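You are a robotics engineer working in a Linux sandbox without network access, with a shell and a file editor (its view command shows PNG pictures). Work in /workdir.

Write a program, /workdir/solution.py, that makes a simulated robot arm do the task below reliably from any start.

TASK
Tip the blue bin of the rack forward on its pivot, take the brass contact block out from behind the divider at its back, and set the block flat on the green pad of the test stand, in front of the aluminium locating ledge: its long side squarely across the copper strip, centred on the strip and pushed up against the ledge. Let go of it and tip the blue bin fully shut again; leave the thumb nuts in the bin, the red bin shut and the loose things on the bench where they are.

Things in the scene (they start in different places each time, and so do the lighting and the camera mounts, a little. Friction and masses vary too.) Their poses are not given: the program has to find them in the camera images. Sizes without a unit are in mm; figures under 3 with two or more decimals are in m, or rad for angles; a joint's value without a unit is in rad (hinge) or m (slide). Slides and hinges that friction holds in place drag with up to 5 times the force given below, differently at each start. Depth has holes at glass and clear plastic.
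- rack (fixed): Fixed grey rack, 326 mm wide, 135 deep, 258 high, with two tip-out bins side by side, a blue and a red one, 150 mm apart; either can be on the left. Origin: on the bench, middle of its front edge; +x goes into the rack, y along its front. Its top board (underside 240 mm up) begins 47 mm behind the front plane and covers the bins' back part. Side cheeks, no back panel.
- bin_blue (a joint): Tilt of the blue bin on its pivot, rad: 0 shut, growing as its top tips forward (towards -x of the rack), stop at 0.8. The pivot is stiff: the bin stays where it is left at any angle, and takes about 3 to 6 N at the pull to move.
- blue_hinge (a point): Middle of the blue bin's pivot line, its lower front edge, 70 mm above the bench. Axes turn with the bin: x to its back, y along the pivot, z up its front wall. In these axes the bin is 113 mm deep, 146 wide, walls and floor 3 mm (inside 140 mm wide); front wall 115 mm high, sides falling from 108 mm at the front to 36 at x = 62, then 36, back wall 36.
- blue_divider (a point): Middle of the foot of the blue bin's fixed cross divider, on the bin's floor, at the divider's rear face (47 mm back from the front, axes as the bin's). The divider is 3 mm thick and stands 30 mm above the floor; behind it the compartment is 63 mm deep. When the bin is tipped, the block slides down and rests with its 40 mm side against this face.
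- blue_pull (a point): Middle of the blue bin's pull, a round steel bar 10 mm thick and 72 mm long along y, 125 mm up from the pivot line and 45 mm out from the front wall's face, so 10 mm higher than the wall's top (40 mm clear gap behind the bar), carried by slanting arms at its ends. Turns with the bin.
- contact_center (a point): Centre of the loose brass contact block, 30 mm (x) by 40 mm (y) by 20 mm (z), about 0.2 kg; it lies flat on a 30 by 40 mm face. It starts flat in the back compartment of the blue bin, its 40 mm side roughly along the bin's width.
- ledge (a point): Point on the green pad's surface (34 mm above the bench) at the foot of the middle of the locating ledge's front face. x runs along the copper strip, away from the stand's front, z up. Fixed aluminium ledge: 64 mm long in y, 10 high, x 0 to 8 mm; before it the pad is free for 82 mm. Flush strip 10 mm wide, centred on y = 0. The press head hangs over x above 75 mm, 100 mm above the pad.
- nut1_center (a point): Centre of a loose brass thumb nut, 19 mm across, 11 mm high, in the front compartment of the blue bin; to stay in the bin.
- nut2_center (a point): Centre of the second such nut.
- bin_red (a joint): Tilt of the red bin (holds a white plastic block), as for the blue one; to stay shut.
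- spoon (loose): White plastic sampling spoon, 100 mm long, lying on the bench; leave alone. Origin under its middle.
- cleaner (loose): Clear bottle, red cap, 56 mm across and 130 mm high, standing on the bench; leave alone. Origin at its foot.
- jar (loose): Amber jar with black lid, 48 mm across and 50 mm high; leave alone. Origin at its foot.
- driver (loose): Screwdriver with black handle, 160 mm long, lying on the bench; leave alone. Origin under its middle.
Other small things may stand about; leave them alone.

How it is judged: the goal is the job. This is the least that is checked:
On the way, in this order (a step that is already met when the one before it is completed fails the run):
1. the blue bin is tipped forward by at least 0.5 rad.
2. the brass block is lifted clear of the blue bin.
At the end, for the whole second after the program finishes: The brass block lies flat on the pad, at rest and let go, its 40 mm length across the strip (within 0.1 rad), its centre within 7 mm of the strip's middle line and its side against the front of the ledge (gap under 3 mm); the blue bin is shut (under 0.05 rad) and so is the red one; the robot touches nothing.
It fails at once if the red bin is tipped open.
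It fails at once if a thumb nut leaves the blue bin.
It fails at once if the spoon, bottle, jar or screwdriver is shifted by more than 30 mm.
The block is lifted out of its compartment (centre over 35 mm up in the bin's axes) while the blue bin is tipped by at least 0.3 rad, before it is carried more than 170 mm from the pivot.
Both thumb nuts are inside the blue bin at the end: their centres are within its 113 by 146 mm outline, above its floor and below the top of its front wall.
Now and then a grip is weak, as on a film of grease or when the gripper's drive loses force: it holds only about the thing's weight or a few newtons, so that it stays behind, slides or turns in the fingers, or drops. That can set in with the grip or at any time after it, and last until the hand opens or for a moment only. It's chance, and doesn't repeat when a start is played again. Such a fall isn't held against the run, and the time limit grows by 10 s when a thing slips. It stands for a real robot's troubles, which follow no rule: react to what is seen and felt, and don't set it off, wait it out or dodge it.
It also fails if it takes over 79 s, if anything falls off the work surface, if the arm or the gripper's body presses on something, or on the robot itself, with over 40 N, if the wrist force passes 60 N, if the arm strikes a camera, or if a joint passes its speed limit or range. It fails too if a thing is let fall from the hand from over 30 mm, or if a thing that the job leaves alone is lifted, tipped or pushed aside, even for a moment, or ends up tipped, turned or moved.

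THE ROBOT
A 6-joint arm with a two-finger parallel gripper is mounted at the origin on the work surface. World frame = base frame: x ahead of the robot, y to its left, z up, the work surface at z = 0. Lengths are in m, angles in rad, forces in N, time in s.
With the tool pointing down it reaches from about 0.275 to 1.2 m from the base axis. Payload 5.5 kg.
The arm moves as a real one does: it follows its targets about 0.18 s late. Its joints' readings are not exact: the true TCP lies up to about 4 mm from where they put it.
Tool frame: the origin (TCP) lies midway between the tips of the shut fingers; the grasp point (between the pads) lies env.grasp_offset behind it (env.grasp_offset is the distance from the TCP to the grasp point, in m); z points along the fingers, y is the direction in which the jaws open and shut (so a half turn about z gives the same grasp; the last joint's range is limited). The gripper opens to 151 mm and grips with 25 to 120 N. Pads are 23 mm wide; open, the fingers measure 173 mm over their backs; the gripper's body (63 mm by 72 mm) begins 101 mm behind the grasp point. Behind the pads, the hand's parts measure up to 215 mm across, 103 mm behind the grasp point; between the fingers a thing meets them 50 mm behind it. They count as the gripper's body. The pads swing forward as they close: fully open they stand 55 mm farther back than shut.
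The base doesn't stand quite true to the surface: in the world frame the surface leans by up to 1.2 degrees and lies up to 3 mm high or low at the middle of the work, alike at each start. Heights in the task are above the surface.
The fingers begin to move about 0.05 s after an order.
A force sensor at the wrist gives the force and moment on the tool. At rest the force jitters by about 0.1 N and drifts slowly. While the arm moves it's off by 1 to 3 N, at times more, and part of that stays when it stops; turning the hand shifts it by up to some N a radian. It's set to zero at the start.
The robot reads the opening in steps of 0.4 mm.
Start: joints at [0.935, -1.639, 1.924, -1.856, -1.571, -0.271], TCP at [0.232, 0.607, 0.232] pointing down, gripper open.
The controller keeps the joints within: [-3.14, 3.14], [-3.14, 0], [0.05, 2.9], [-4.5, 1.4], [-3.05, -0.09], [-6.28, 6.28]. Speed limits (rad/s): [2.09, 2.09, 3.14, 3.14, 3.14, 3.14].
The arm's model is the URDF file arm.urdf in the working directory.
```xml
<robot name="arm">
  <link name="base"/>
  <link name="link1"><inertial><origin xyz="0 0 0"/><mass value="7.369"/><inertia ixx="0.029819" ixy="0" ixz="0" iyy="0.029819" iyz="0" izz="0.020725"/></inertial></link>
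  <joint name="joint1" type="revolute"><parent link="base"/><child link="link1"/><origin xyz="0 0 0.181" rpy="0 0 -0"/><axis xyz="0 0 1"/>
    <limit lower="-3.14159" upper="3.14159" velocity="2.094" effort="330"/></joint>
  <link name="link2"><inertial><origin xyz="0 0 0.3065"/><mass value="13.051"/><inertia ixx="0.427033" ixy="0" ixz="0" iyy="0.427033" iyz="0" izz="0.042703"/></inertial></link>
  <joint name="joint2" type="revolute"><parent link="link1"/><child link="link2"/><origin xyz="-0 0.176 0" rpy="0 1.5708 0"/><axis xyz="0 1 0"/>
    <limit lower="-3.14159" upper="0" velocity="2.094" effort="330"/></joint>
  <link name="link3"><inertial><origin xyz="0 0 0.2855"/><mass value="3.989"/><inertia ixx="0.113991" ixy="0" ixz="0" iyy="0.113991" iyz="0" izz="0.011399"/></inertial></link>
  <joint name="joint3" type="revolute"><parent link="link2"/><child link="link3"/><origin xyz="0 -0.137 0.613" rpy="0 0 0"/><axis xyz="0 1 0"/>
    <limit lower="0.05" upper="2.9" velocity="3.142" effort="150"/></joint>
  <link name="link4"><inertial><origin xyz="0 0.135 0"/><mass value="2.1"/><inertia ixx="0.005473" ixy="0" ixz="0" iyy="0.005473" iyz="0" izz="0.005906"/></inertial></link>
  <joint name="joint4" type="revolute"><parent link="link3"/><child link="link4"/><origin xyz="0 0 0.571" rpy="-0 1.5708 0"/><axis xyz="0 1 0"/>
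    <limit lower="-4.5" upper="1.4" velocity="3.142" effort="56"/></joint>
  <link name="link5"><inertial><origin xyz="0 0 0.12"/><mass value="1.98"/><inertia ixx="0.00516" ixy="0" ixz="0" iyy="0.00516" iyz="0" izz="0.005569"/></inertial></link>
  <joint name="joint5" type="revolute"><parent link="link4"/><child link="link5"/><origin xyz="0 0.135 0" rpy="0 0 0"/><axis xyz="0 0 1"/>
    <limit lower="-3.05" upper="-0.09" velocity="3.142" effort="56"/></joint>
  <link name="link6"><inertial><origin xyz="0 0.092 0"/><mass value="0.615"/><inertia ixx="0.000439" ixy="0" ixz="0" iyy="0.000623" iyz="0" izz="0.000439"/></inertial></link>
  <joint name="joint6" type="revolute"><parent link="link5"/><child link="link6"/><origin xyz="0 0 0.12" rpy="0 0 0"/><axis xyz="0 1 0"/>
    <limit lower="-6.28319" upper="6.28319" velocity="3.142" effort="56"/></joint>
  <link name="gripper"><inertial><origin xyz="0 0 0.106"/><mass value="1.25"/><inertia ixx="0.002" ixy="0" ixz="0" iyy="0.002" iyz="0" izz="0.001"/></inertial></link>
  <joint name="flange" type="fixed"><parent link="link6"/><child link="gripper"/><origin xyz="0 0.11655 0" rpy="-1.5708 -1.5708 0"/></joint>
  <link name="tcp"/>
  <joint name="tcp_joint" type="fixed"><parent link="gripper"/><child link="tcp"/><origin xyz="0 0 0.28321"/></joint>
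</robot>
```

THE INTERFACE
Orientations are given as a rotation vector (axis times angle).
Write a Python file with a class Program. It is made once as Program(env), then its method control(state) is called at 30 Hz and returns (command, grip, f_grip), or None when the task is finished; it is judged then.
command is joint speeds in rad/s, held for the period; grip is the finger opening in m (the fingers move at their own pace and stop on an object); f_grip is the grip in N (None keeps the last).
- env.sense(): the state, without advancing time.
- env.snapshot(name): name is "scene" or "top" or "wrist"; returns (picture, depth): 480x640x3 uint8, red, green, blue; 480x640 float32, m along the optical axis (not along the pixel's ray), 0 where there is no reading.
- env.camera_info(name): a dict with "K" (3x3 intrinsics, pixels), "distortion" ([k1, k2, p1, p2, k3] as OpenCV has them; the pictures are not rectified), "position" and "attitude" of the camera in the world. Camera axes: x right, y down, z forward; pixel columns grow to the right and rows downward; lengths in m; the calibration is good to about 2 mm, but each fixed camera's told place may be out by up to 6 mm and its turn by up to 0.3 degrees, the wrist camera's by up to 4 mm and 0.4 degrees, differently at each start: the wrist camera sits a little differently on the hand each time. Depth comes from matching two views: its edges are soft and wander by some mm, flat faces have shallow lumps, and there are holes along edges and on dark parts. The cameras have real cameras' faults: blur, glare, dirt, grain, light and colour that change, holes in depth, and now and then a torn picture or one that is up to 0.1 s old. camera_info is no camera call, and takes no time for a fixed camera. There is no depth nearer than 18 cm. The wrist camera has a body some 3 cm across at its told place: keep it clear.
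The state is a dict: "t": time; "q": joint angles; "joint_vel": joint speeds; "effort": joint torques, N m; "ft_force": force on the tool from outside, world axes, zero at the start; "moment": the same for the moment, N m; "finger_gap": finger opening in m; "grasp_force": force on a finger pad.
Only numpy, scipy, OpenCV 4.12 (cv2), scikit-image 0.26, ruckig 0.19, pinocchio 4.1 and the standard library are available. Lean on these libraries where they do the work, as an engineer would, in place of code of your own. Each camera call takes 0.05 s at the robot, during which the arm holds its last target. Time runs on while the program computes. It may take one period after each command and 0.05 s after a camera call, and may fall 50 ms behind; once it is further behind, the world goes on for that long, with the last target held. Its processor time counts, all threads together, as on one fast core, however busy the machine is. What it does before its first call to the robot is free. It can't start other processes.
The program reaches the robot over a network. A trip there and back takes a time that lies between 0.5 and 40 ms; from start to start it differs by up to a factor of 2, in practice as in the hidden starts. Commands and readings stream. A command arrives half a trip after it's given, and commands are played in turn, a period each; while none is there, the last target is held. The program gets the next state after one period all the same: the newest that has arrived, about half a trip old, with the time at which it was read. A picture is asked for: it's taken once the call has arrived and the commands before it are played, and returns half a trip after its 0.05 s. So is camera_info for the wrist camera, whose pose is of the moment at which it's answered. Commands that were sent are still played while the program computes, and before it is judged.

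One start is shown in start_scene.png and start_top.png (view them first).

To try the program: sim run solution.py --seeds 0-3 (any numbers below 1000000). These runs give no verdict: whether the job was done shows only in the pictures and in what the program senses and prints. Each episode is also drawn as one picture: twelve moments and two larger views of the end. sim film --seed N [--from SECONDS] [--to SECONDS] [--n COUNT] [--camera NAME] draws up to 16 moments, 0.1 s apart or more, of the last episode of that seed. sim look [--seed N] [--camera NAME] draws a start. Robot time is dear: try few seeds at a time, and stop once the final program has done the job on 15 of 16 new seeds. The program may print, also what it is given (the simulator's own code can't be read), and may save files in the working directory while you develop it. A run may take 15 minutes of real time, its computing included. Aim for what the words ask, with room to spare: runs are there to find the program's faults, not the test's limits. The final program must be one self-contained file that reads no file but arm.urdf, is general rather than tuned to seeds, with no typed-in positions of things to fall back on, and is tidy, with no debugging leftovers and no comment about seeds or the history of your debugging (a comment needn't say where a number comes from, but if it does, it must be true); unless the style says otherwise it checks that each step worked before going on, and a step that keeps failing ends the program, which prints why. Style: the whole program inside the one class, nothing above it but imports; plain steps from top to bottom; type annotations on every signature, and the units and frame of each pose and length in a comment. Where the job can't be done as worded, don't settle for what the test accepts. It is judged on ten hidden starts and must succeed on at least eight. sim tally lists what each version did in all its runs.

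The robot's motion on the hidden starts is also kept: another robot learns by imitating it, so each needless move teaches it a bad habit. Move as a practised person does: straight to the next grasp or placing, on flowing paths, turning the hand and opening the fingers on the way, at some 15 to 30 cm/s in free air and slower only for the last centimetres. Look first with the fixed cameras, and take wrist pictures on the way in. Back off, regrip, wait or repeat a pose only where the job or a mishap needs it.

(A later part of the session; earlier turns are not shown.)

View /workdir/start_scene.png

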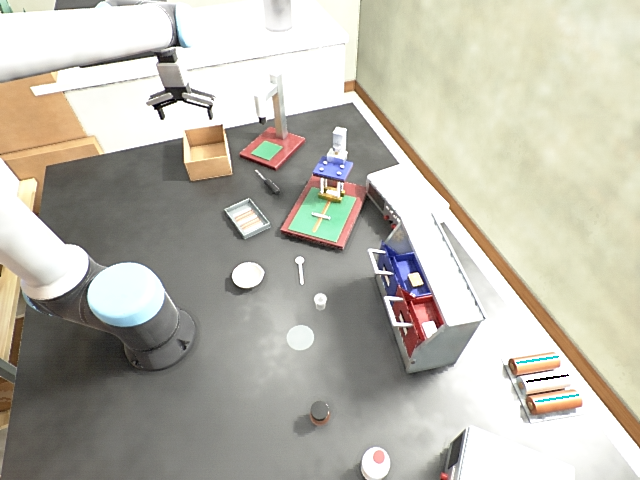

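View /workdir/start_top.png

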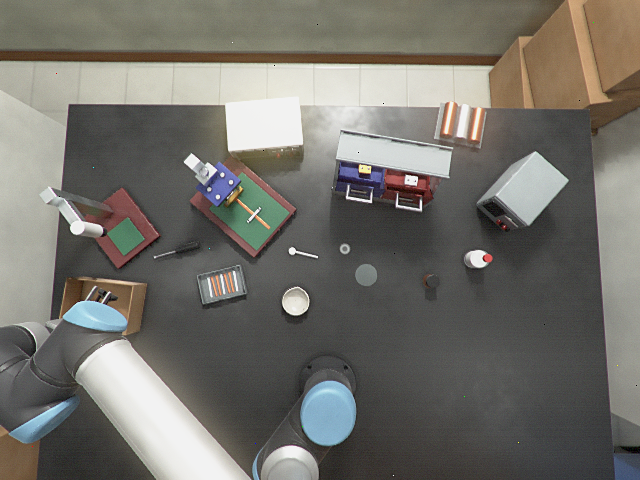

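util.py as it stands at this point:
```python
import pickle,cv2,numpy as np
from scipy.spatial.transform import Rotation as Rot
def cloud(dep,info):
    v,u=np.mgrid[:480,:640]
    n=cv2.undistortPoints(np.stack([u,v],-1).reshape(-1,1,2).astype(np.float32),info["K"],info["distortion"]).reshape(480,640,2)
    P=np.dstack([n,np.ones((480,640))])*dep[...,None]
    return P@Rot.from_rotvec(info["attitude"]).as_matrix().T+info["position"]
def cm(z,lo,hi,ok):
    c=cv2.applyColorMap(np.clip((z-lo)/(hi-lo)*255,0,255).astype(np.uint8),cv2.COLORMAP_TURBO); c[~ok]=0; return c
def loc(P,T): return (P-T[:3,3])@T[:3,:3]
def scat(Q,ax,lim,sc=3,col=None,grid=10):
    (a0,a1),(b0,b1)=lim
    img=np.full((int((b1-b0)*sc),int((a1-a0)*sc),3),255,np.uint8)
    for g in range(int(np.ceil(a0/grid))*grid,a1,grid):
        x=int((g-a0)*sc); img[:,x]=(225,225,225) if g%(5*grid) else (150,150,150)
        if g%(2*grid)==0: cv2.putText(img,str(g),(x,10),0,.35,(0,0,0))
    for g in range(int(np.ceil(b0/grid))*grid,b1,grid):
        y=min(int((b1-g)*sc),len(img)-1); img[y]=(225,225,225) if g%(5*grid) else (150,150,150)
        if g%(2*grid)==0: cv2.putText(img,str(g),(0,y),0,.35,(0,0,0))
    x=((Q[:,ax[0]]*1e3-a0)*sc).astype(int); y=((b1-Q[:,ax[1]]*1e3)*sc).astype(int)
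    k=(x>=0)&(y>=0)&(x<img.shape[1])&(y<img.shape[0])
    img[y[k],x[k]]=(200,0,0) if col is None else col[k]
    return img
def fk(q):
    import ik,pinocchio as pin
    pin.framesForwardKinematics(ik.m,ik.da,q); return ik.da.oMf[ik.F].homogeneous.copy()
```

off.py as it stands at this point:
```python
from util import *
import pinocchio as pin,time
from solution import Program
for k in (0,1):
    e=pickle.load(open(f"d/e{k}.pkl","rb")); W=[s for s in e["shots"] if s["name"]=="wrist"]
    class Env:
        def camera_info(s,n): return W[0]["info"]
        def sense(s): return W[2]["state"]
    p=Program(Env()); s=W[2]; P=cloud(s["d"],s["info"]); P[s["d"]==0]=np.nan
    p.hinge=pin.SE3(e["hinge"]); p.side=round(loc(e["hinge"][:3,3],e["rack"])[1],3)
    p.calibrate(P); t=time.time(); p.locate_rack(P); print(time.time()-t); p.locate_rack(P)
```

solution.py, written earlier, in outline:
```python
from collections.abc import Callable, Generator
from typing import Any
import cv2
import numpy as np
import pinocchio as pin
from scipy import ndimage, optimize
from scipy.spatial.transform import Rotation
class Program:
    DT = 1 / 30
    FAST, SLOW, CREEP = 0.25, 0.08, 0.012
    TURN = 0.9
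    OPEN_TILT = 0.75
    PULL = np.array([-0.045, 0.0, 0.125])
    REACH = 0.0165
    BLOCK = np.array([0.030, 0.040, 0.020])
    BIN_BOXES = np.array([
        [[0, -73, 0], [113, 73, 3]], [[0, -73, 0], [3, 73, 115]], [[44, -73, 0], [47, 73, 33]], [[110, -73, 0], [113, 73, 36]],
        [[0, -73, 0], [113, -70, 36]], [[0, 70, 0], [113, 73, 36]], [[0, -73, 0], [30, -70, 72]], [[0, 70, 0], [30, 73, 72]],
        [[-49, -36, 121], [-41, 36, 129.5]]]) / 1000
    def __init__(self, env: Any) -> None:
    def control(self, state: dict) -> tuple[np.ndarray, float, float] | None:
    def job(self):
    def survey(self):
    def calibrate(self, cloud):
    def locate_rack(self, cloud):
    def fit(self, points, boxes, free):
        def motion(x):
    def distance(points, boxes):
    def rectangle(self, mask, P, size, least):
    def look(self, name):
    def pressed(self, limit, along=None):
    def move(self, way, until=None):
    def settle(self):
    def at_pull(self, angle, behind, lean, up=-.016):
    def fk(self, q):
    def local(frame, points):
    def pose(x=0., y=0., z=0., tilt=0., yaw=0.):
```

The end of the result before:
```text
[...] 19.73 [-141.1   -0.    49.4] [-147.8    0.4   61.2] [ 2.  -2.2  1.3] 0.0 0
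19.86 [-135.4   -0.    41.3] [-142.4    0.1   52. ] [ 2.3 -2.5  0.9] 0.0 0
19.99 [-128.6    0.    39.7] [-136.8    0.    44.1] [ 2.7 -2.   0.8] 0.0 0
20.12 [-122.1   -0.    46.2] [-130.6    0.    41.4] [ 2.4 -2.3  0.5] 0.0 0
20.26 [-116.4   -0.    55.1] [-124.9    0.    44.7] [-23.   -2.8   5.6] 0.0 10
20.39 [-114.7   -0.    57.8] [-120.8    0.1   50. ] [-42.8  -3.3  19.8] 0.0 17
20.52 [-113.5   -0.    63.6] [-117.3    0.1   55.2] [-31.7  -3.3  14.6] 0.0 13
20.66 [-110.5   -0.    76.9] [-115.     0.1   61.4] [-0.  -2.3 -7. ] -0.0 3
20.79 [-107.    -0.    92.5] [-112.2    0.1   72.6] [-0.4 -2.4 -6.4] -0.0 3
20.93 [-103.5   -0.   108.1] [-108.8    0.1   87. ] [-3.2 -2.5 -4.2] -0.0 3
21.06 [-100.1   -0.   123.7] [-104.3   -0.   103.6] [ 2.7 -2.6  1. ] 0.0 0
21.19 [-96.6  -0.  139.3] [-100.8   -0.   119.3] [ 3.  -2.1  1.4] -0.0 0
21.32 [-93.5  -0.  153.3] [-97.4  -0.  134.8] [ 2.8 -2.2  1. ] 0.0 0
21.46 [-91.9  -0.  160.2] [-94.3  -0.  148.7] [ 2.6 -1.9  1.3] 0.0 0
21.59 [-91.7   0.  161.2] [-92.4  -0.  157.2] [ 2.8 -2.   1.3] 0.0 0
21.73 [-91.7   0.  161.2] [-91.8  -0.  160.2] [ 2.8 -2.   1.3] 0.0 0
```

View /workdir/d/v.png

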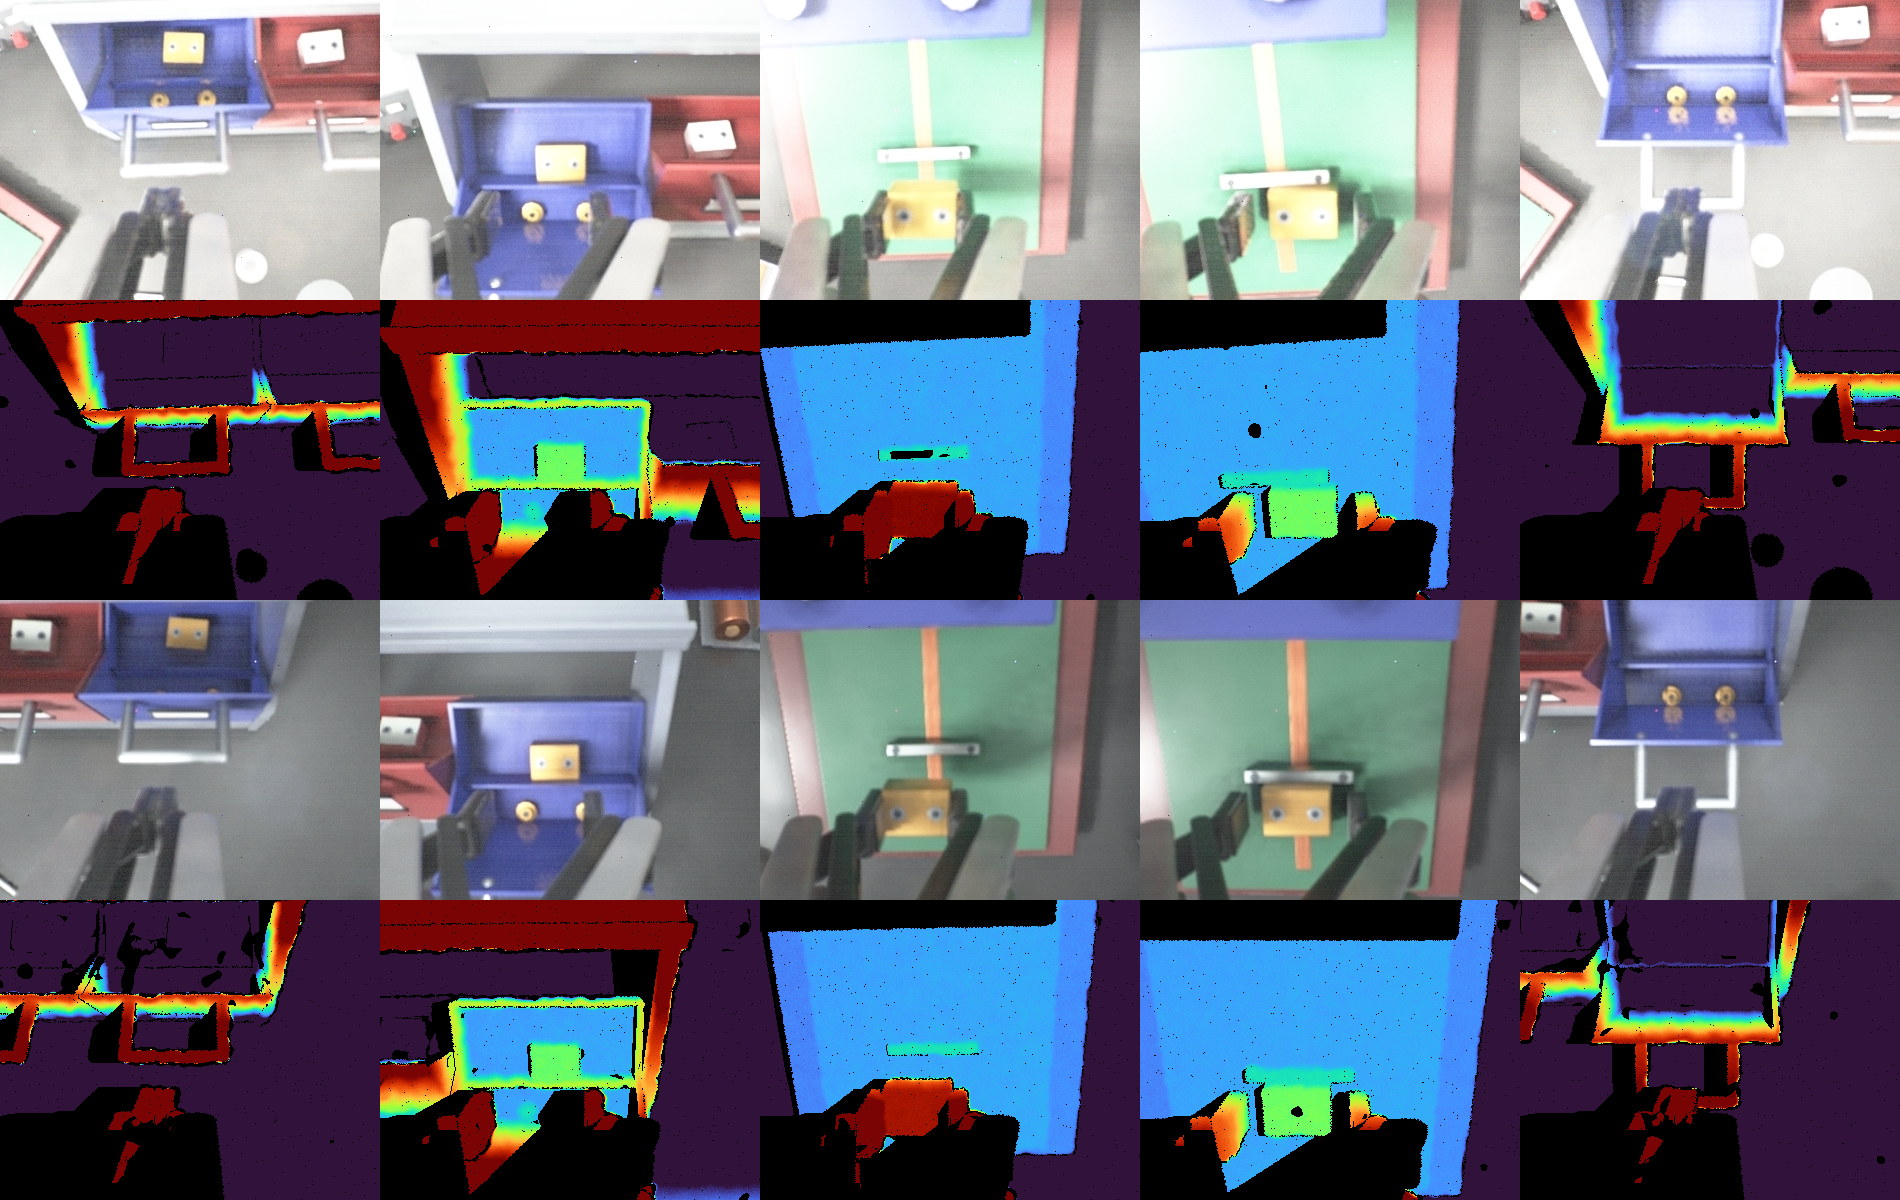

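```bash
cd /workdir; cat > solution.py <<'E'
from collections.abc import Callable, Generator
from typing import Any, NamedTuple

import cv2
import numpy as np
import pinocchio as pin
from scipy import optimize
from scipy.spatial.transform import Rotation


class Program:
    """Tips the blue bin open, moves its brass block to the test stand's ledge and shuts the bin.

    Units are m, rad, N and s throughout. Frames, each kept as a pose in the world (the robot's base):
      bench  on the work surface, z along its normal
      hinge  middle of the blue bin's pivot line, x into the rack, z up; the bin's axes when it is shut
      ledge  foot of the middle of the ledge's front face, x along the strip away from the front, z up
      block  centre of the block, z out of the face that is uppermost, y along that face's longer side
      tool   the TCP, z along the fingers, y along the jaws' travel, x towards the wrist camera
    "Lean" turns the hand about the jaws' axis so that the wrist goes towards the frame's -x, as the bin's top does.
    """

    class View(NamedTuple):
        picture: np.ndarray  # rectified, RGB
        cloud: np.ndarray  # a point per pixel, m, world; NaN where there is no depth
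        projection: np.ndarray  # 3x4, world (m) to pixels

    Steps = Generator[np.ndarray, None, Any]  # yields joint speeds, rad/s, one set per period
    Waypoint = tuple[pin.SE3, float, float]  # tool pose (world), speed on the way to it (m/s), finger opening (m)

    DT = 1 / 30  # s
    FAST, MEDIUM, SLOW, CREEP = 0.25, 0.16, 0.07, 0.008  # m/s
    TURN = 0.9  # rad/s
    GRIP = 50.0  # N
    TRIES = 3

    OPEN_TILT = 0.75  # rad, a little short of the bin's stop
    PULL = (-0.045, 0.0, 0.125)  # m, bin's axes: the bar's middle
    BESIDE_BAR = 0.0165  # m, tool x: half a pad's width plus the bar's radius
    BLOCK = (0.030, 0.040, 0.020)  # m, block frame: its size when it lies flat
    SPARE = 0.014  # m, tool y: how much wider than the block the fingers open
    FINGER_SIDE = 0.0102  # m, tool x: the fingers' side as the depth picture shows it

    # Boxes as (low corner, high corner), m. A bin in its own axes: floor, front wall, divider, back wall, sides, bar.
    BIN = np.array([[[0, -73, 0], [113, 73, 3]], [[0, -73, 0], [3, 73, 115]], [[44, -73, 0], [47, 73, 33]],
                    [[110, -73, 0], [113, 73, 36]], [[0, -73, 0], [113, -70, 36]], [[0, 70, 0], [113, 73, 36]],
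                    [[0, -73, 0], [30, -70, 72]], [[0, 70, 0], [30, 73, 72]], [[-49, -36, 121], [-41, 36, 129.5]]]) / 1000
    # The top board and its front lip, from the middle of the pivot line between the two bins.
    BOARD = np.array([[[47, -163, 170], [135, 163, 180]], [[47, -163, 170], [51, 163, 188]]]) / 1000

    def __init__(self, env: Any) -> None:
        self.env = env
        self.model = pin.buildModelFromUrdf("arm.urdf")
        self.data = self.model.createData()
        self.tcp = self.model.getFrameId("tcp")
        self.lenses = {name: self.lens(env.camera_info(name)) for name in ("top", "wrist")}
        self.camera_shift = np.zeros(3)  # m, tool: correction to the wrist camera's told place
        self.state = env.sense()
        self.q = self.state["q"].copy()  # rad: the joint target that the commands have added up to
        self.gap = self.state["finger_gap"]  # m: the opening ordered
        self.steps = self.job()

    def control(self, state: dict[str, Any]) -> tuple[np.ndarray, float, float] | None:
        self.state = state
        try:
            speeds = next(self.steps, None)
        except RuntimeError as trouble:
            print(f"Stopped: {trouble}")
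            return None
        return None if speeds is None else (speeds, self.gap, self.GRIP)

    # ---- The job

    def job(self) -> Steps:
        self.observe("top", self.survey, "the rack and the stand")
        yield from self.open_bin()
        yield from self.move_block()
        yield from self.shut_bin()
        print("Done: the block is against the ledge and the blue bin is shut.")

    def open_bin(self) -> Steps:
        yield from self.move([(self.hinge * self.tool(-0.07, 0, 0.17, 0.35), self.FAST, 0.0)])
        yield from self.settle()
        self.observe("wrist", self.locate_rack, "the rack from close by")
        self.tilt = 0.0
        for _ in range(self.TRIES):
            yield from self.move([(self.at_pull(self.tilt, 1, 0.04, 0.015), self.MEDIUM, 0.0),
                                  (self.at_pull(self.tilt, 1, 0.04), self.SLOW, 0.0),
                                  *self.arc(self.tilt, self.OPEN_TILT, 1)], self.pressed(45), give=True)
            reached = self.OPEN_TILT
            yield from self.move([(self.at_pull(reached, 1, 0.07), self.SLOW, 0.0),
                                  (self.at_pull(reached, 1, 0.07, 0.02), self.MEDIUM, 0.0),
                                  (self.bin_frame(reached) * self.tool(0.02, 0, 0.14, -0.07), self.FAST, 0.054),
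                                  (self.bin_frame(reached) * self.tool(0.06, 0, 0.105), self.MEDIUM, 0.054)])
            yield from self.settle()
            self.tilt = self.observe("wrist", self.measure_tilt, "the blue bin")
            if self.tilt > 0.6:
                return
        raise RuntimeError("the blue bin does not tip open")

    def move_block(self) -> Steps:
        bin_ = self.bin_frame(self.tilt)
        block, score = self.find_face(self.view, bin_ * self.pose(0.07, 0, 0.023), (0.030, 0.040), 0.004, 0.08, 0.0005, 0.3)
        block = block * self.pose(z=-0.01)
        print("block", bin_.actInv(block.translation).round(4), pin.log3(bin_.actInv(block).rotation).round(3), score)
        yield from self.move([(block * self.tool(.0015, 0, .025), self.MEDIUM, .054), (block * self.tool(.0015, 0, -.0065), self.SLOW, .054)], self.pressed(15))
        yield from self.hold(0.1)
        self.gap = 0.0
        yield from self.hold(0.35)
        print("gap", self.state["finger_gap"], self.state["grasp_force"])
        lost = yield from self.move([(block * self.tool(.003, 0, .025), self.SLOW, 0), (block * self.tool(.003, 0, .15), .2, 0),
                              (self.hinge * self.tool(-.11, .12 - self.side, .14, .35), self.FAST, 0), (self.ledge * self.tool(-.027, 0, .055), self.FAST, 0)], lambda: self.state["finger_gap"] < .03)
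        yield from self.settle()
        view = self.look("wrist")
        if lost:
            yield from self.hold(1)
            self.look("wrist")
            raise RuntimeError("lost")
        self.locate_ledge(view)
        yield from self.touch([(self.ledge * self.tool(-.017, 0, .008), self.SLOW * 1.5, 0), (self.ledge * self.tool(-.017, 0, -.001), self.CREEP, 0)], -self.ledge.rotation[:, 2], .0005)
        here = self.ledge.actInv(self.fk(self.q).translation)
        yield from self.touch([(self.ledge * self.tool(-.008, 0, here[2]), self.CREEP, 0)], self.ledge.rotation[:, 0], 0)
        here = self.ledge.actInv(self.fk(self.q).translation)
        print("seat", here.round(4))
        self.gap = .056
        yield from self.hold(.3)
        block, score = self.find_face(self.look("wrist"), self.ledge * self.pose(-0.015, 0, 0.02), (0.030, 0.040), 0.004, 0.05, 0.0005, 0.3)
        print("placed", self.ledge.actInv(block.translation).round(4), pin.log3(self.ledge.actInv(block).rotation).round(3), score)

    def shut_bin(self) -> Steps:
        way = [(self.fk(self.q) * self.pose(z=-0.035), self.MEDIUM, self.gap),
               (self.hinge * self.tool(-0.17, 0.13, 0.1, 0.45), self.FAST, 0.0)]
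        for _ in range(self.TRIES):
            way += [(self.at_pull(self.tilt, -1, 0.09, 0.025), self.FAST, 0.0), (self.at_pull(self.tilt, -1, 0.09), self.MEDIUM, 0.0)]
            yield from self.touch([*way, *self.arc(self.tilt + 0.04, 0.025, -1), (self.at_pull(-0.03, -1), self.CREEP, 0.0)],
                                  self.hinge.rotation[:, 0], 0, give=True)
            print("shut at", self.at_pull(0, -1).actInv(self.fk(self.q).translation).round(4))
            yield from self.move([(self.at_pull(0, -1, 0.06), self.SLOW, 0.0), (self.at_pull(0, -1, 0.12, 0.04), self.MEDIUM, 0.0)])
            yield from self.settle()
            self.tilt = self.observe("wrist", self.measure_tilt, "the blue bin")
            if self.tilt < 0.025:
                return
            way = []
        raise RuntimeError("the blue bin does not shut")

    # ---- Seeing

    def survey(self, view: View) -> bool | None:
        flat = view.cloud[::4, ::4].reshape(-1, 3)
        flat = flat[abs(flat[:, 2]) < 0.025]
        if len(flat) < 1000:
            return None
        plane = optimize.least_squares(lambda c: flat[:, :2] @ c[:2] + c[2] - flat[:, 2], np.zeros(3), loss="cauchy", f_scale=0.004).x
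        self.bench = pin.SE3(pin.exp3(np.array([plane[1], -plane[0], 0])), np.array([0, 0, plane[2]]))
        board, board_score = self.find_face(view, self.bench * self.pose(0.6, 0, 0.252), (0.094, 0.326), 0.024, 0.7, 0.004, np.pi / 2)
        base, base_score = self.find_face(view, self.bench * self.pose(0.6, 0, 0.032), (0.300, 0.222), 0.014, 0.7, 0.004, np.pi / 2)
        rack = self.facing(board) * self.pose(-0.091)
        rack.translation = rack.translation - rack.rotation[:, 2] * self.bench.actInv(rack.translation)[2]
        points = self.local(rack, view.cloud)
        blueness = []
        for y in (-0.075, 0.075):
            inside = view.picture[np.all(abs(points - [0.03, y, 0.13]) < [0.05, 0.06, 0.07], axis=-1)].astype(float)
            if len(inside) < 50:
                return None
            blueness.append(np.median(inside[:, 2] - inside[:, 0]))
        print("survey", board_score, base_score, blueness)
        if min(board_score, base_score) < 0.8 or np.ptp(blueness) < 10:
            return None
        self.side = 0.075 if blueness[1] > blueness[0] else -0.075
        self.hinge = rack * self.pose(0, self.side, 0.07)
        self.ledge = self.facing(base) * self.pose(-0.064, 0, 0.002)
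        return True

    def locate_rack(self, view: View) -> bool | None:
        hand = self.fk(self.q)
        points = self.local(hand, view.cloud)
        fingers = points[np.all(abs(points - [0.011, 0, -0.022]) < [0.008, 0.02, 0.011], axis=-1)]
        shift = np.zeros(3)
        if len(fingers) > 300:
            shift[:2] = self.FINGER_SIDE - np.median(fingers[:, 0]), -np.percentile(fingers[:, 1], [4, 96]).mean()
            print("fingers", len(fingers), shift.round(4), np.ptp(np.percentile(fingers[:, 1], [4, 96])).round(4))
        boxes = np.vstack([self.BIN, self.BIN - [0, 2 * self.side, 0], self.BOARD - [0, self.side, 0]])
        points = self.local(self.hinge, view.cloud[::2, ::2] + hand.rotation @ shift).reshape(-1, 3)
        points = points[np.all(abs(points - [0, -self.side, 0.09]) < [0.07, 0.16, 0.11], axis=-1)]
        correction, share = self.fit(points[::3], boxes, [0, 1, 2, 5])
        print("rack", correction.translation.round(4), pin.log3(correction.rotation).round(3), share)
        if share < 0.6:
            return None
        self.camera_shift += shift
        self.hinge = self.hinge * correction
        return True

    def measure_tilt(self, view: View) -> float | None:
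        points = self.local(self.hinge, view.cloud[::4, ::4]).reshape(-1, 3)
        points = points[(abs(points[:, 1]) < 0.06) & (np.hypot(points[:, 0], points[:, 2]) < 0.14) & (points[:, 2] > -0.005)]
        if len(points) < 100:
            return None

        def agreement(tilt: float) -> float:
            return np.exp(-(self.distance(self.local(self.pose(tilt=tilt), points), self.BIN) / 0.003) ** 2).mean()

        tilt = max(np.arange(-0.04, 0.85, 0.04), key=agreement)
        tilt = max(tilt + np.arange(-0.03, 0.031, 0.005), key=agreement)
        print("tilt", tilt, agreement(tilt), len(points))
        return tilt if agreement(tilt) > 0.35 else None

    def locate_ledge(self, view: View) -> bool | None:
        points = self.local(self.ledge, view.cloud[::3, ::3])
        pad = points[np.all(abs(points) < [0.07, 0.06, 0.02], axis=-1)]
        if len(pad) < 200:
            return None
        height = np.median(pad[:, 2])
        top, score = self.find_face(view, self.ledge * self.pose(0.004, 0, height + 0.01), (0.008, 0.064), 0.005, 0.065, 0.0005, 0.2, level=False)
        print("ledge", self.ledge.actInv(top.translation).round(4), pin.log3(self.ledge.actInv(top).rotation).round(3), score)
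        if score < 0.9:
            return None
        self.ledge = top * self.pose(-0.004, 0, -0.01)
        return True

    def find_face(self, view: View, frame: pin.SE3, size: tuple[float, float], tolerance: float, span: float,
                  cell: float, turn: float, level: bool = True) -> tuple[pin.SE3, float]:
        height = (view.cloud @ frame.rotation[:, 2].astype(np.float32)) - np.float32(frame.translation @ frame.rotation[:, 2])
        vote = (abs(height) < tolerance).astype(np.float32) - (height <= -tolerance)
        half = int(span / cell)
        grid = np.array([[cell, 0, -half * cell], [0, cell, -half * cell], [0, 0, 0], [0, 0, 1]])
        inner = np.array(size) / cell // 2 * 2 + 1
        outer = inner + 12

        def best(yaw: float) -> tuple[float, float, np.ndarray]:
            turned = frame * self.pose(yaw=yaw)
            plan = cv2.warpPerspective(vote, view.projection @ turned.homogeneous @ grid, (2 * half + 1,) * 2, flags=cv2.WARP_INVERSE_MAP | cv2.INTER_LINEAR)
            plan = cv2.GaussianBlur(plan, (0, 0), 1.5)
            face, whole = (cv2.boxFilter(plan, -1, box.astype(int), normalize=False, borderType=cv2.BORDER_CONSTANT) for box in (inner, outer))
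            _, score, _, place = cv2.minMaxLoc(face / float(inner.prod()) - (whole - face) / float(outer.prod() - inner.prod()))
            return score, yaw, (np.array(place) - half) * cell

        _, yaw, _ = max(map(best, np.arange(-turn, turn + 0.01, 0.1)), key=lambda found: found[0])
        score, yaw, place = max(map(best, yaw + np.arange(-0.06, 0.061, 0.01)), key=lambda found: found[0])
        face = frame * self.pose(yaw=yaw) * self.pose(*place)
        if level:
            points = self.local(face, view.cloud[::2, ::2][vote[::2, ::2] > 0])
            points = points[np.all(abs(points[:, :2]) < np.array(size) * 0.4, axis=-1)]
            if len(points):
                face = face * self.pose(z=np.median(points[:, 2]))
        return face, score

    def fit(self, points: np.ndarray, boxes: np.ndarray, free: list[int]) -> tuple[pin.SE3, float]:
        points = points[self.distance(points, boxes) < 0.015]
        if len(points) < 100:
            return self.pose(), 0.0
        points = points[::max(1, len(points) // 1000)]

        def motion(values: np.ndarray) -> pin.SE3:
            twist = np.zeros(6)
            twist[free] = values
            return pin.SE3(pin.exp3(twist[3:] * 10), twist[:3])

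        values = np.zeros(len(free))
        for scale in (0.004, 0.001):
            result = optimize.least_squares(lambda v: self.distance(self.local(motion(v), points), boxes), values,
                                            loss="cauchy", f_scale=scale, x_scale=0.01, max_nfev=10, ftol=1e-3)
            values = result.x
        return motion(values), float(np.mean(abs(result.fun) < 0.002))

    def observe(self, camera: str, read: Callable[[View], Any], what: str) -> Any:
        for _ in range(self.TRIES + 1):
            found = read(self.look(camera))
            if found is not None:
                return found
        raise RuntimeError(f"cannot make out {what}")

    def look(self, camera: str) -> View:
        picture, depth = self.env.snapshot(camera)
        info = self.env.camera_info(camera)
        maps, rays = self.lenses[camera]
        place = pin.SE3(Rotation.from_rotvec(info["attitude"]).as_matrix(), np.array(info["position"], float))
        if camera == "wrist":
            place.translation = place.translation + self.fk(self.q).rotation @ self.camera_shift
        depth = cv2.remap(depth, *maps, cv2.INTER_NEAREST)
        cloud = cv2.transform(rays * np.where(depth > 0, depth, np.nan)[..., None], place.homogeneous[:3])
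        self.view = self.View(cv2.remap(picture, *maps, cv2.INTER_LINEAR), cloud, info["K"] @ place.inverse().homogeneous[:3])
        return self.view

    @staticmethod
    def lens(info: dict[str, Any]) -> tuple[tuple[np.ndarray, np.ndarray], np.ndarray]:
        maps = cv2.initUndistortRectifyMap(info["K"], info["distortion"], None, info["K"], (640, 480), cv2.CV_32FC1)
        rows, columns = np.mgrid[:480, :640]
        return maps, (np.dstack([columns, rows, np.ones_like(rows)]) @ np.linalg.inv(info["K"]).T).astype(np.float32)

    # ---- Moving

    def move(self, way: list[Waypoint], until: Callable[[float], bool] | None = None, give: bool = False) -> Steps:
        start = self.fk(self.q)
        knots, times = [np.r_[start.translation, 0, 0, 0]], [0.0]
        for pose, speed, _ in way:
            knots.append(np.r_[pose.translation, pin.log3(start.rotation.T @ pose.rotation)])
            step = knots[-1] - knots[-2]
            times.append(times[-1] + max(np.linalg.norm(step[:3]) / speed, np.linalg.norm(step[3:]) / self.TURN, 1e-3))
        window = np.hanning(13)[1:-1]
        clock = np.arange(-9, times[-1] / self.DT + 11) * self.DT
        path = np.array([np.convolve(np.interp(clock, times, k), window / window.sum(), "valid") for k in np.transpose(knots)]).T
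        rest, eased = self.state["ft_force"].copy(), np.zeros(3)
        for t, point in zip(clock + 2 * self.DT, path):
            self.last_leg = t - times[-2]
            if until is not None and until():
                return True
            self.gap = way[int(np.clip(np.searchsorted(times, t) - 1, 0, len(way) - 1))][2]
            if give:
                radial = self.hinge.rotation @ (self.hinge.actInv(point[:3]) * [1, 0, 1])
                radial /= np.linalg.norm(radial)
                load = (self.state["ft_force"] - rest) @ radial
                eased += radial * (load - np.clip(load, -4, 4)) * 0.0002 * self.DT
            yield self.step_to(pin.SE3(start.rotation @ pin.exp3(point[3:]), point[:3] + eased))
        return False

    def step_to(self, goal: pin.SE3) -> np.ndarray:
        q = self.q.copy()
        for _ in range(2):
            error = pin.log6(self.fk(q).actInv(goal)).vector
            q += np.linalg.solve(pin.computeFrameJacobian(self.model, self.data, q, self.tcp), error)
        speeds, self.q = (q - self.q) / self.DT, q
        return speeds

    def touch(self, way: list[Waypoint], along: np.ndarray, back: float, give: bool = False) -> Steps:
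        loads, hard = [], self.pressed(45)

        def felt() -> bool:
            loads.append(-self.state["ft_force"] @ along)
            if self.last_leg < -0.1 and len(way) > 1:
                del loads[:-3]
            return hard() or loads[-1] - np.median(loads[:8]) > 4

        if (yield from self.move(way, felt, give)):
            target, goal = self.fk(self.q), self.fk(self.q)
            goal.translation = goal.translation + along * ((self.fk(self.state["q"]).translation - target.translation) @ along - back)
            for share in (0.5, 1.0):
                yield self.step_to(pin.SE3.Interpolate(target, goal, share))
            yield from self.hold(0.15)

    def pressed(self, limit: float) -> Callable[[], bool]:
        rest = self.state["ft_force"].copy()
        return lambda: np.linalg.norm(self.state["ft_force"] - rest) > limit

    def hold(self, seconds: float) -> Steps:
        for _ in range(round(seconds / self.DT)):
            yield np.zeros(6)

    def settle(self) -> Steps:
        for _ in range(20):
            if np.linalg.norm(self.fk(self.state["q"]).translation - self.fk(self.q).translation) < 0.0004:
                return
            yield np.zeros(6)

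    # ---- Geometry

    def arc(self, start: float, end: float, side: int) -> list[Waypoint]:
        return [(self.at_pull(tilt, side), self.SLOW, 0.0) for tilt in np.linspace(start, end, 16)]

    def at_pull(self, tilt: float, side: int, clear: float = 0.0, up: float = -0.016) -> pin.SE3:
        tilt -= side * clear
        lean = 0.35 + 0.3 * tilt
        return self.bin_frame(tilt) * self.pose(*self.PULL, tilt=lean - tilt) * self.tool(side * self.BESIDE_BAR, 0, up)

    def bin_frame(self, tilt: float) -> pin.SE3:
        return self.hinge * self.pose(tilt=tilt)

    def facing(self, frame: pin.SE3) -> pin.SE3:
        return frame if frame.rotation[:2, 0] @ frame.translation[:2] > 0 else frame * self.pose(yaw=np.pi)

    def fk(self, q: np.ndarray) -> pin.SE3:
        pin.framesForwardKinematics(self.model, self.data, q)
        return self.data.oMf[self.tcp].copy()

    def tool(self, x: float, y: float, z: float, lean: float = 0.0) -> pin.SE3:
        return self.pose(x, y, z, lean) * pin.SE3(np.diag([1.0, -1.0, -1.0]), np.zeros(3))

    @staticmethod
    def pose(x: float = 0.0, y: float = 0.0, z: float = 0.0, tilt: float = 0.0, yaw: float = 0.0) -> pin.SE3:
        return pin.SE3(pin.rpy.rpyToMatrix(0.0, -float(tilt), float(yaw)), np.array([x, y, z], float))

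    @staticmethod
    def local(frame: pin.SE3, points: np.ndarray) -> np.ndarray:
        return (points - frame.translation) @ frame.rotation

    @staticmethod
    def distance(points: np.ndarray, boxes: np.ndarray) -> np.ndarray:
        beyond = np.maximum(boxes[:, 0].T[:, :, None] - points.T[:, None], points.T[:, None] - boxes[:, 1].T[:, :, None])
        return (np.sqrt((np.maximum(beyond, 0) ** 2).sum(0)) + np.minimum(beyond.max(0), 0)).min(0)
E
cat > rep.py <<'E'
from util import *
import pinocchio as pin,time
from solution import Program
np.set_printoptions(suppress=True,linewidth=200)
def prog(shots,i):
    s=shots[i]
    class Env:
        def camera_info(_,n): return s["info"] if n==s["name"] else next(x for x in shots if x["name"]==n)["info"]
        def sense(_): return s["state"]
        def snapshot(_,n): return s["im"],s["d"]
    p=Program(Env()); p.q=s["qc"].copy(); p.camera_shift=s.get("shift",np.zeros(3)).copy(); p.tilt=s.get("tilt")
    for k in ("hinge","ledge","bench"):
        if k in s: setattr(p,k,pin.SE3(s[k]))
    return p,p.look(s["name"])
E
cat > off.py <<'E'
from rep import *
for k in range(12):
    g=pickle.load(open(f"d/g{k}.pkl","rb"))
    sh=[dict(name=n,im=g[n][0][0],d=g[n][0][1],info=g[n+"_info"],state=g["state"],qc=g["state"]["q"]) for n in ("top","wrist")]
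    p,v=prog(sh,0); t=time.process_time(); p.survey(v); print(round(time.process_time()-t,3),p.hinge.translation.round(3),pin.log3(p.hinge.rotation).round(3),p.ledge.translation.round(3),pin.log3(p.ledge.rotation).round(3))
for k in (0,1):
    sh=pickle.load(open(f"d/r{k}.pkl","rb"))["shots"]
    p,v=prog(sh,2); t=time.process_time(); a=p.measure_tilt(v); print(time.process_time()-t)
    b=p.bin_frame(a);t=time.process_time(); f,s=p.find_face(v,b*p.pose(.07,0,.023),(.03,.04),.004,.08,.0005,.3); print(b.actInv(f.translation),pin.log3(b.actInv(f).rotation),s,time.process_time()-t)
    p,v=prog(sh,3); p.locate_ledge(v); L=p.ledge
    p,v=prog(sh,4); p.ledge=L; p.locate_ledge(v)
    f,s=p.find_face(v,L*p.pose(-.015,0,.02),(.03,.04),.004,.05,.0005,.3); print(L.actInv(f.translation),pin.log3(L.actInv(f).rotation),s)
    p,v=prog(sh,5); p.measure_tilt(v)
E
python3 off.py
```

```text
survey 1.55106520652771 1.352170467376709 [np.float64(-38.0), np.float64(35.0)]
0.226 [ 0.625 -0.019  0.075] [-0.012 -0.    -0.251] [0.551 0.283 0.038] [-0.011  0.005  0.699]
survey 1.5445964336395264 1.3179523944854736 [np.float64(46.0), np.float64(-31.0)]
0.249 [ 0.605 -0.148  0.069] [-0.008  0.002 -0.111] [0.573 0.264 0.033] [-0.007  0.005  0.749]
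survey 1.5034641027450562 1.4089781045913696 [np.float64(36.0), np.float64(-43.0)]
0.229 [ 0.611 -0.211  0.072] [-0.014  0.001 -0.301] [0.537 0.247 0.032] [-0.011  0.008  0.889]
survey 1.5037522315979004 1.344067096710205 [np.float64(26.0), np.float64(-33.5)]
0.23 [ 0.582 -0.247  0.08 ] [-0.016 -0.    -0.191] [0.565 0.236 0.037] [-0.015  0.008  0.779]
survey 1.5132644176483154 1.4038417339324951 [np.float64(35.0), np.float64(-40.0)]
0.249 [ 0.589 -0.233  0.08 ] [-0.012 -0.004 -0.291] [0.533 0.225 0.04 ] [-0.013  0.003  0.769]
survey 1.5175871849060059 1.4125243425369263 [np.float64(-39.0), np.float64(56.0)]
0.231 [ 0.648 -0.025  0.074] [-0.013 -0.001 -0.261] [0.519 0.275 0.037] [-0.012  0.005  0.689]
survey 1.5106525421142578 1.3546690940856934 [np.float64(-39.0), np.float64(33.0)]
0.248 [ 0.62  -0.007  0.072] [-0.013  0.    -0.151] [0.544 0.276 0.034] [-0.012  0.005  0.549]
survey 1.5363538265228271 1.356827735900879 [np.float64(-46.0), np.float64(31.0)]
0.241 [ 0.634 -0.086  0.074] [-0.017 -0.002 -0.231] [0.539 0.266 0.035] [-0.016  0.006  0.649]
survey 1.5414656400680542 1.316988468170166 [np.float64(31.0), np.float64(-35.0)]
0.238 [ 0.602 -0.164  0.079] [-0.013 -0.005 -0.261] [0.536 0.26  0.038] [-0.014  0.001  0.529]
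survey 1.5282280445098877 1.38193678855896 [np.float64(-64.0), np.float64(44.0)]
0.253 [ 0.655 -0.09   0.067] [-0.013 -0.001 -0.161] [0.533 0.246 0.028] [-0.013  0.004  0.689]
survey 1.513350248336792 1.3499677181243896 [np.float64(40.0), np.float64(-46.0)]
0.244 [ 0.615 -0.245  0.074] [-0.01   0.    -0.291] [0.567 0.213 0.035] [-0.008  0.006  0.859]
survey 1.5480015277862549 1.3645939826965332 [np.float64(-18.0), np.float64(20.0)]
0.236 [ 0.614 -0.067  0.075] [-0.014  0.002 -0.301] [0.511 0.26  0.037] [-0.012  0.008  0.549]
tilt 0.735 0.7675506264449833 1071
0.03274628400000079
[ 0.06086907 -0.00422802  0.02289345] [-0.   -0.   -0.03] 1.2146618366241455 0.04146369099999969
ledge [-0.0062  0.0052  0.0109] [ 0.   -0.    0.03] 1.1933937072753906
ledge [ 0.004  -0.0005  0.0102] [ 0.   -0.    0.01] 1.1684658527374268
[-0.01514023 -0.0160072   0.01999762] [ 0.   -0.   -0.04] 1.382519245147705
tilt 0.455 0.84850942924128 1376
tilt 0.775 0.7506367233503735 1072
0.03294410399999936
[ 0.0610718  -0.00367929  0.02115839] [-0.    0.    0.02] 1.189854621887207 0.04001005200000041
ledge [-0.0024 -0.0056  0.0156] [ 0.   -0.    0.02] 1.5410840511322021
ledge [ 0.0045 -0.0005  0.0102] [-0.   -0.   -0.01] 1.1733819246292114
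[-0.01451002  0.00100495  0.02014015] [ 0.   -0.    0.01] 1.2747628688812256
tilt 0.46 0.8434172443041876 1365
```

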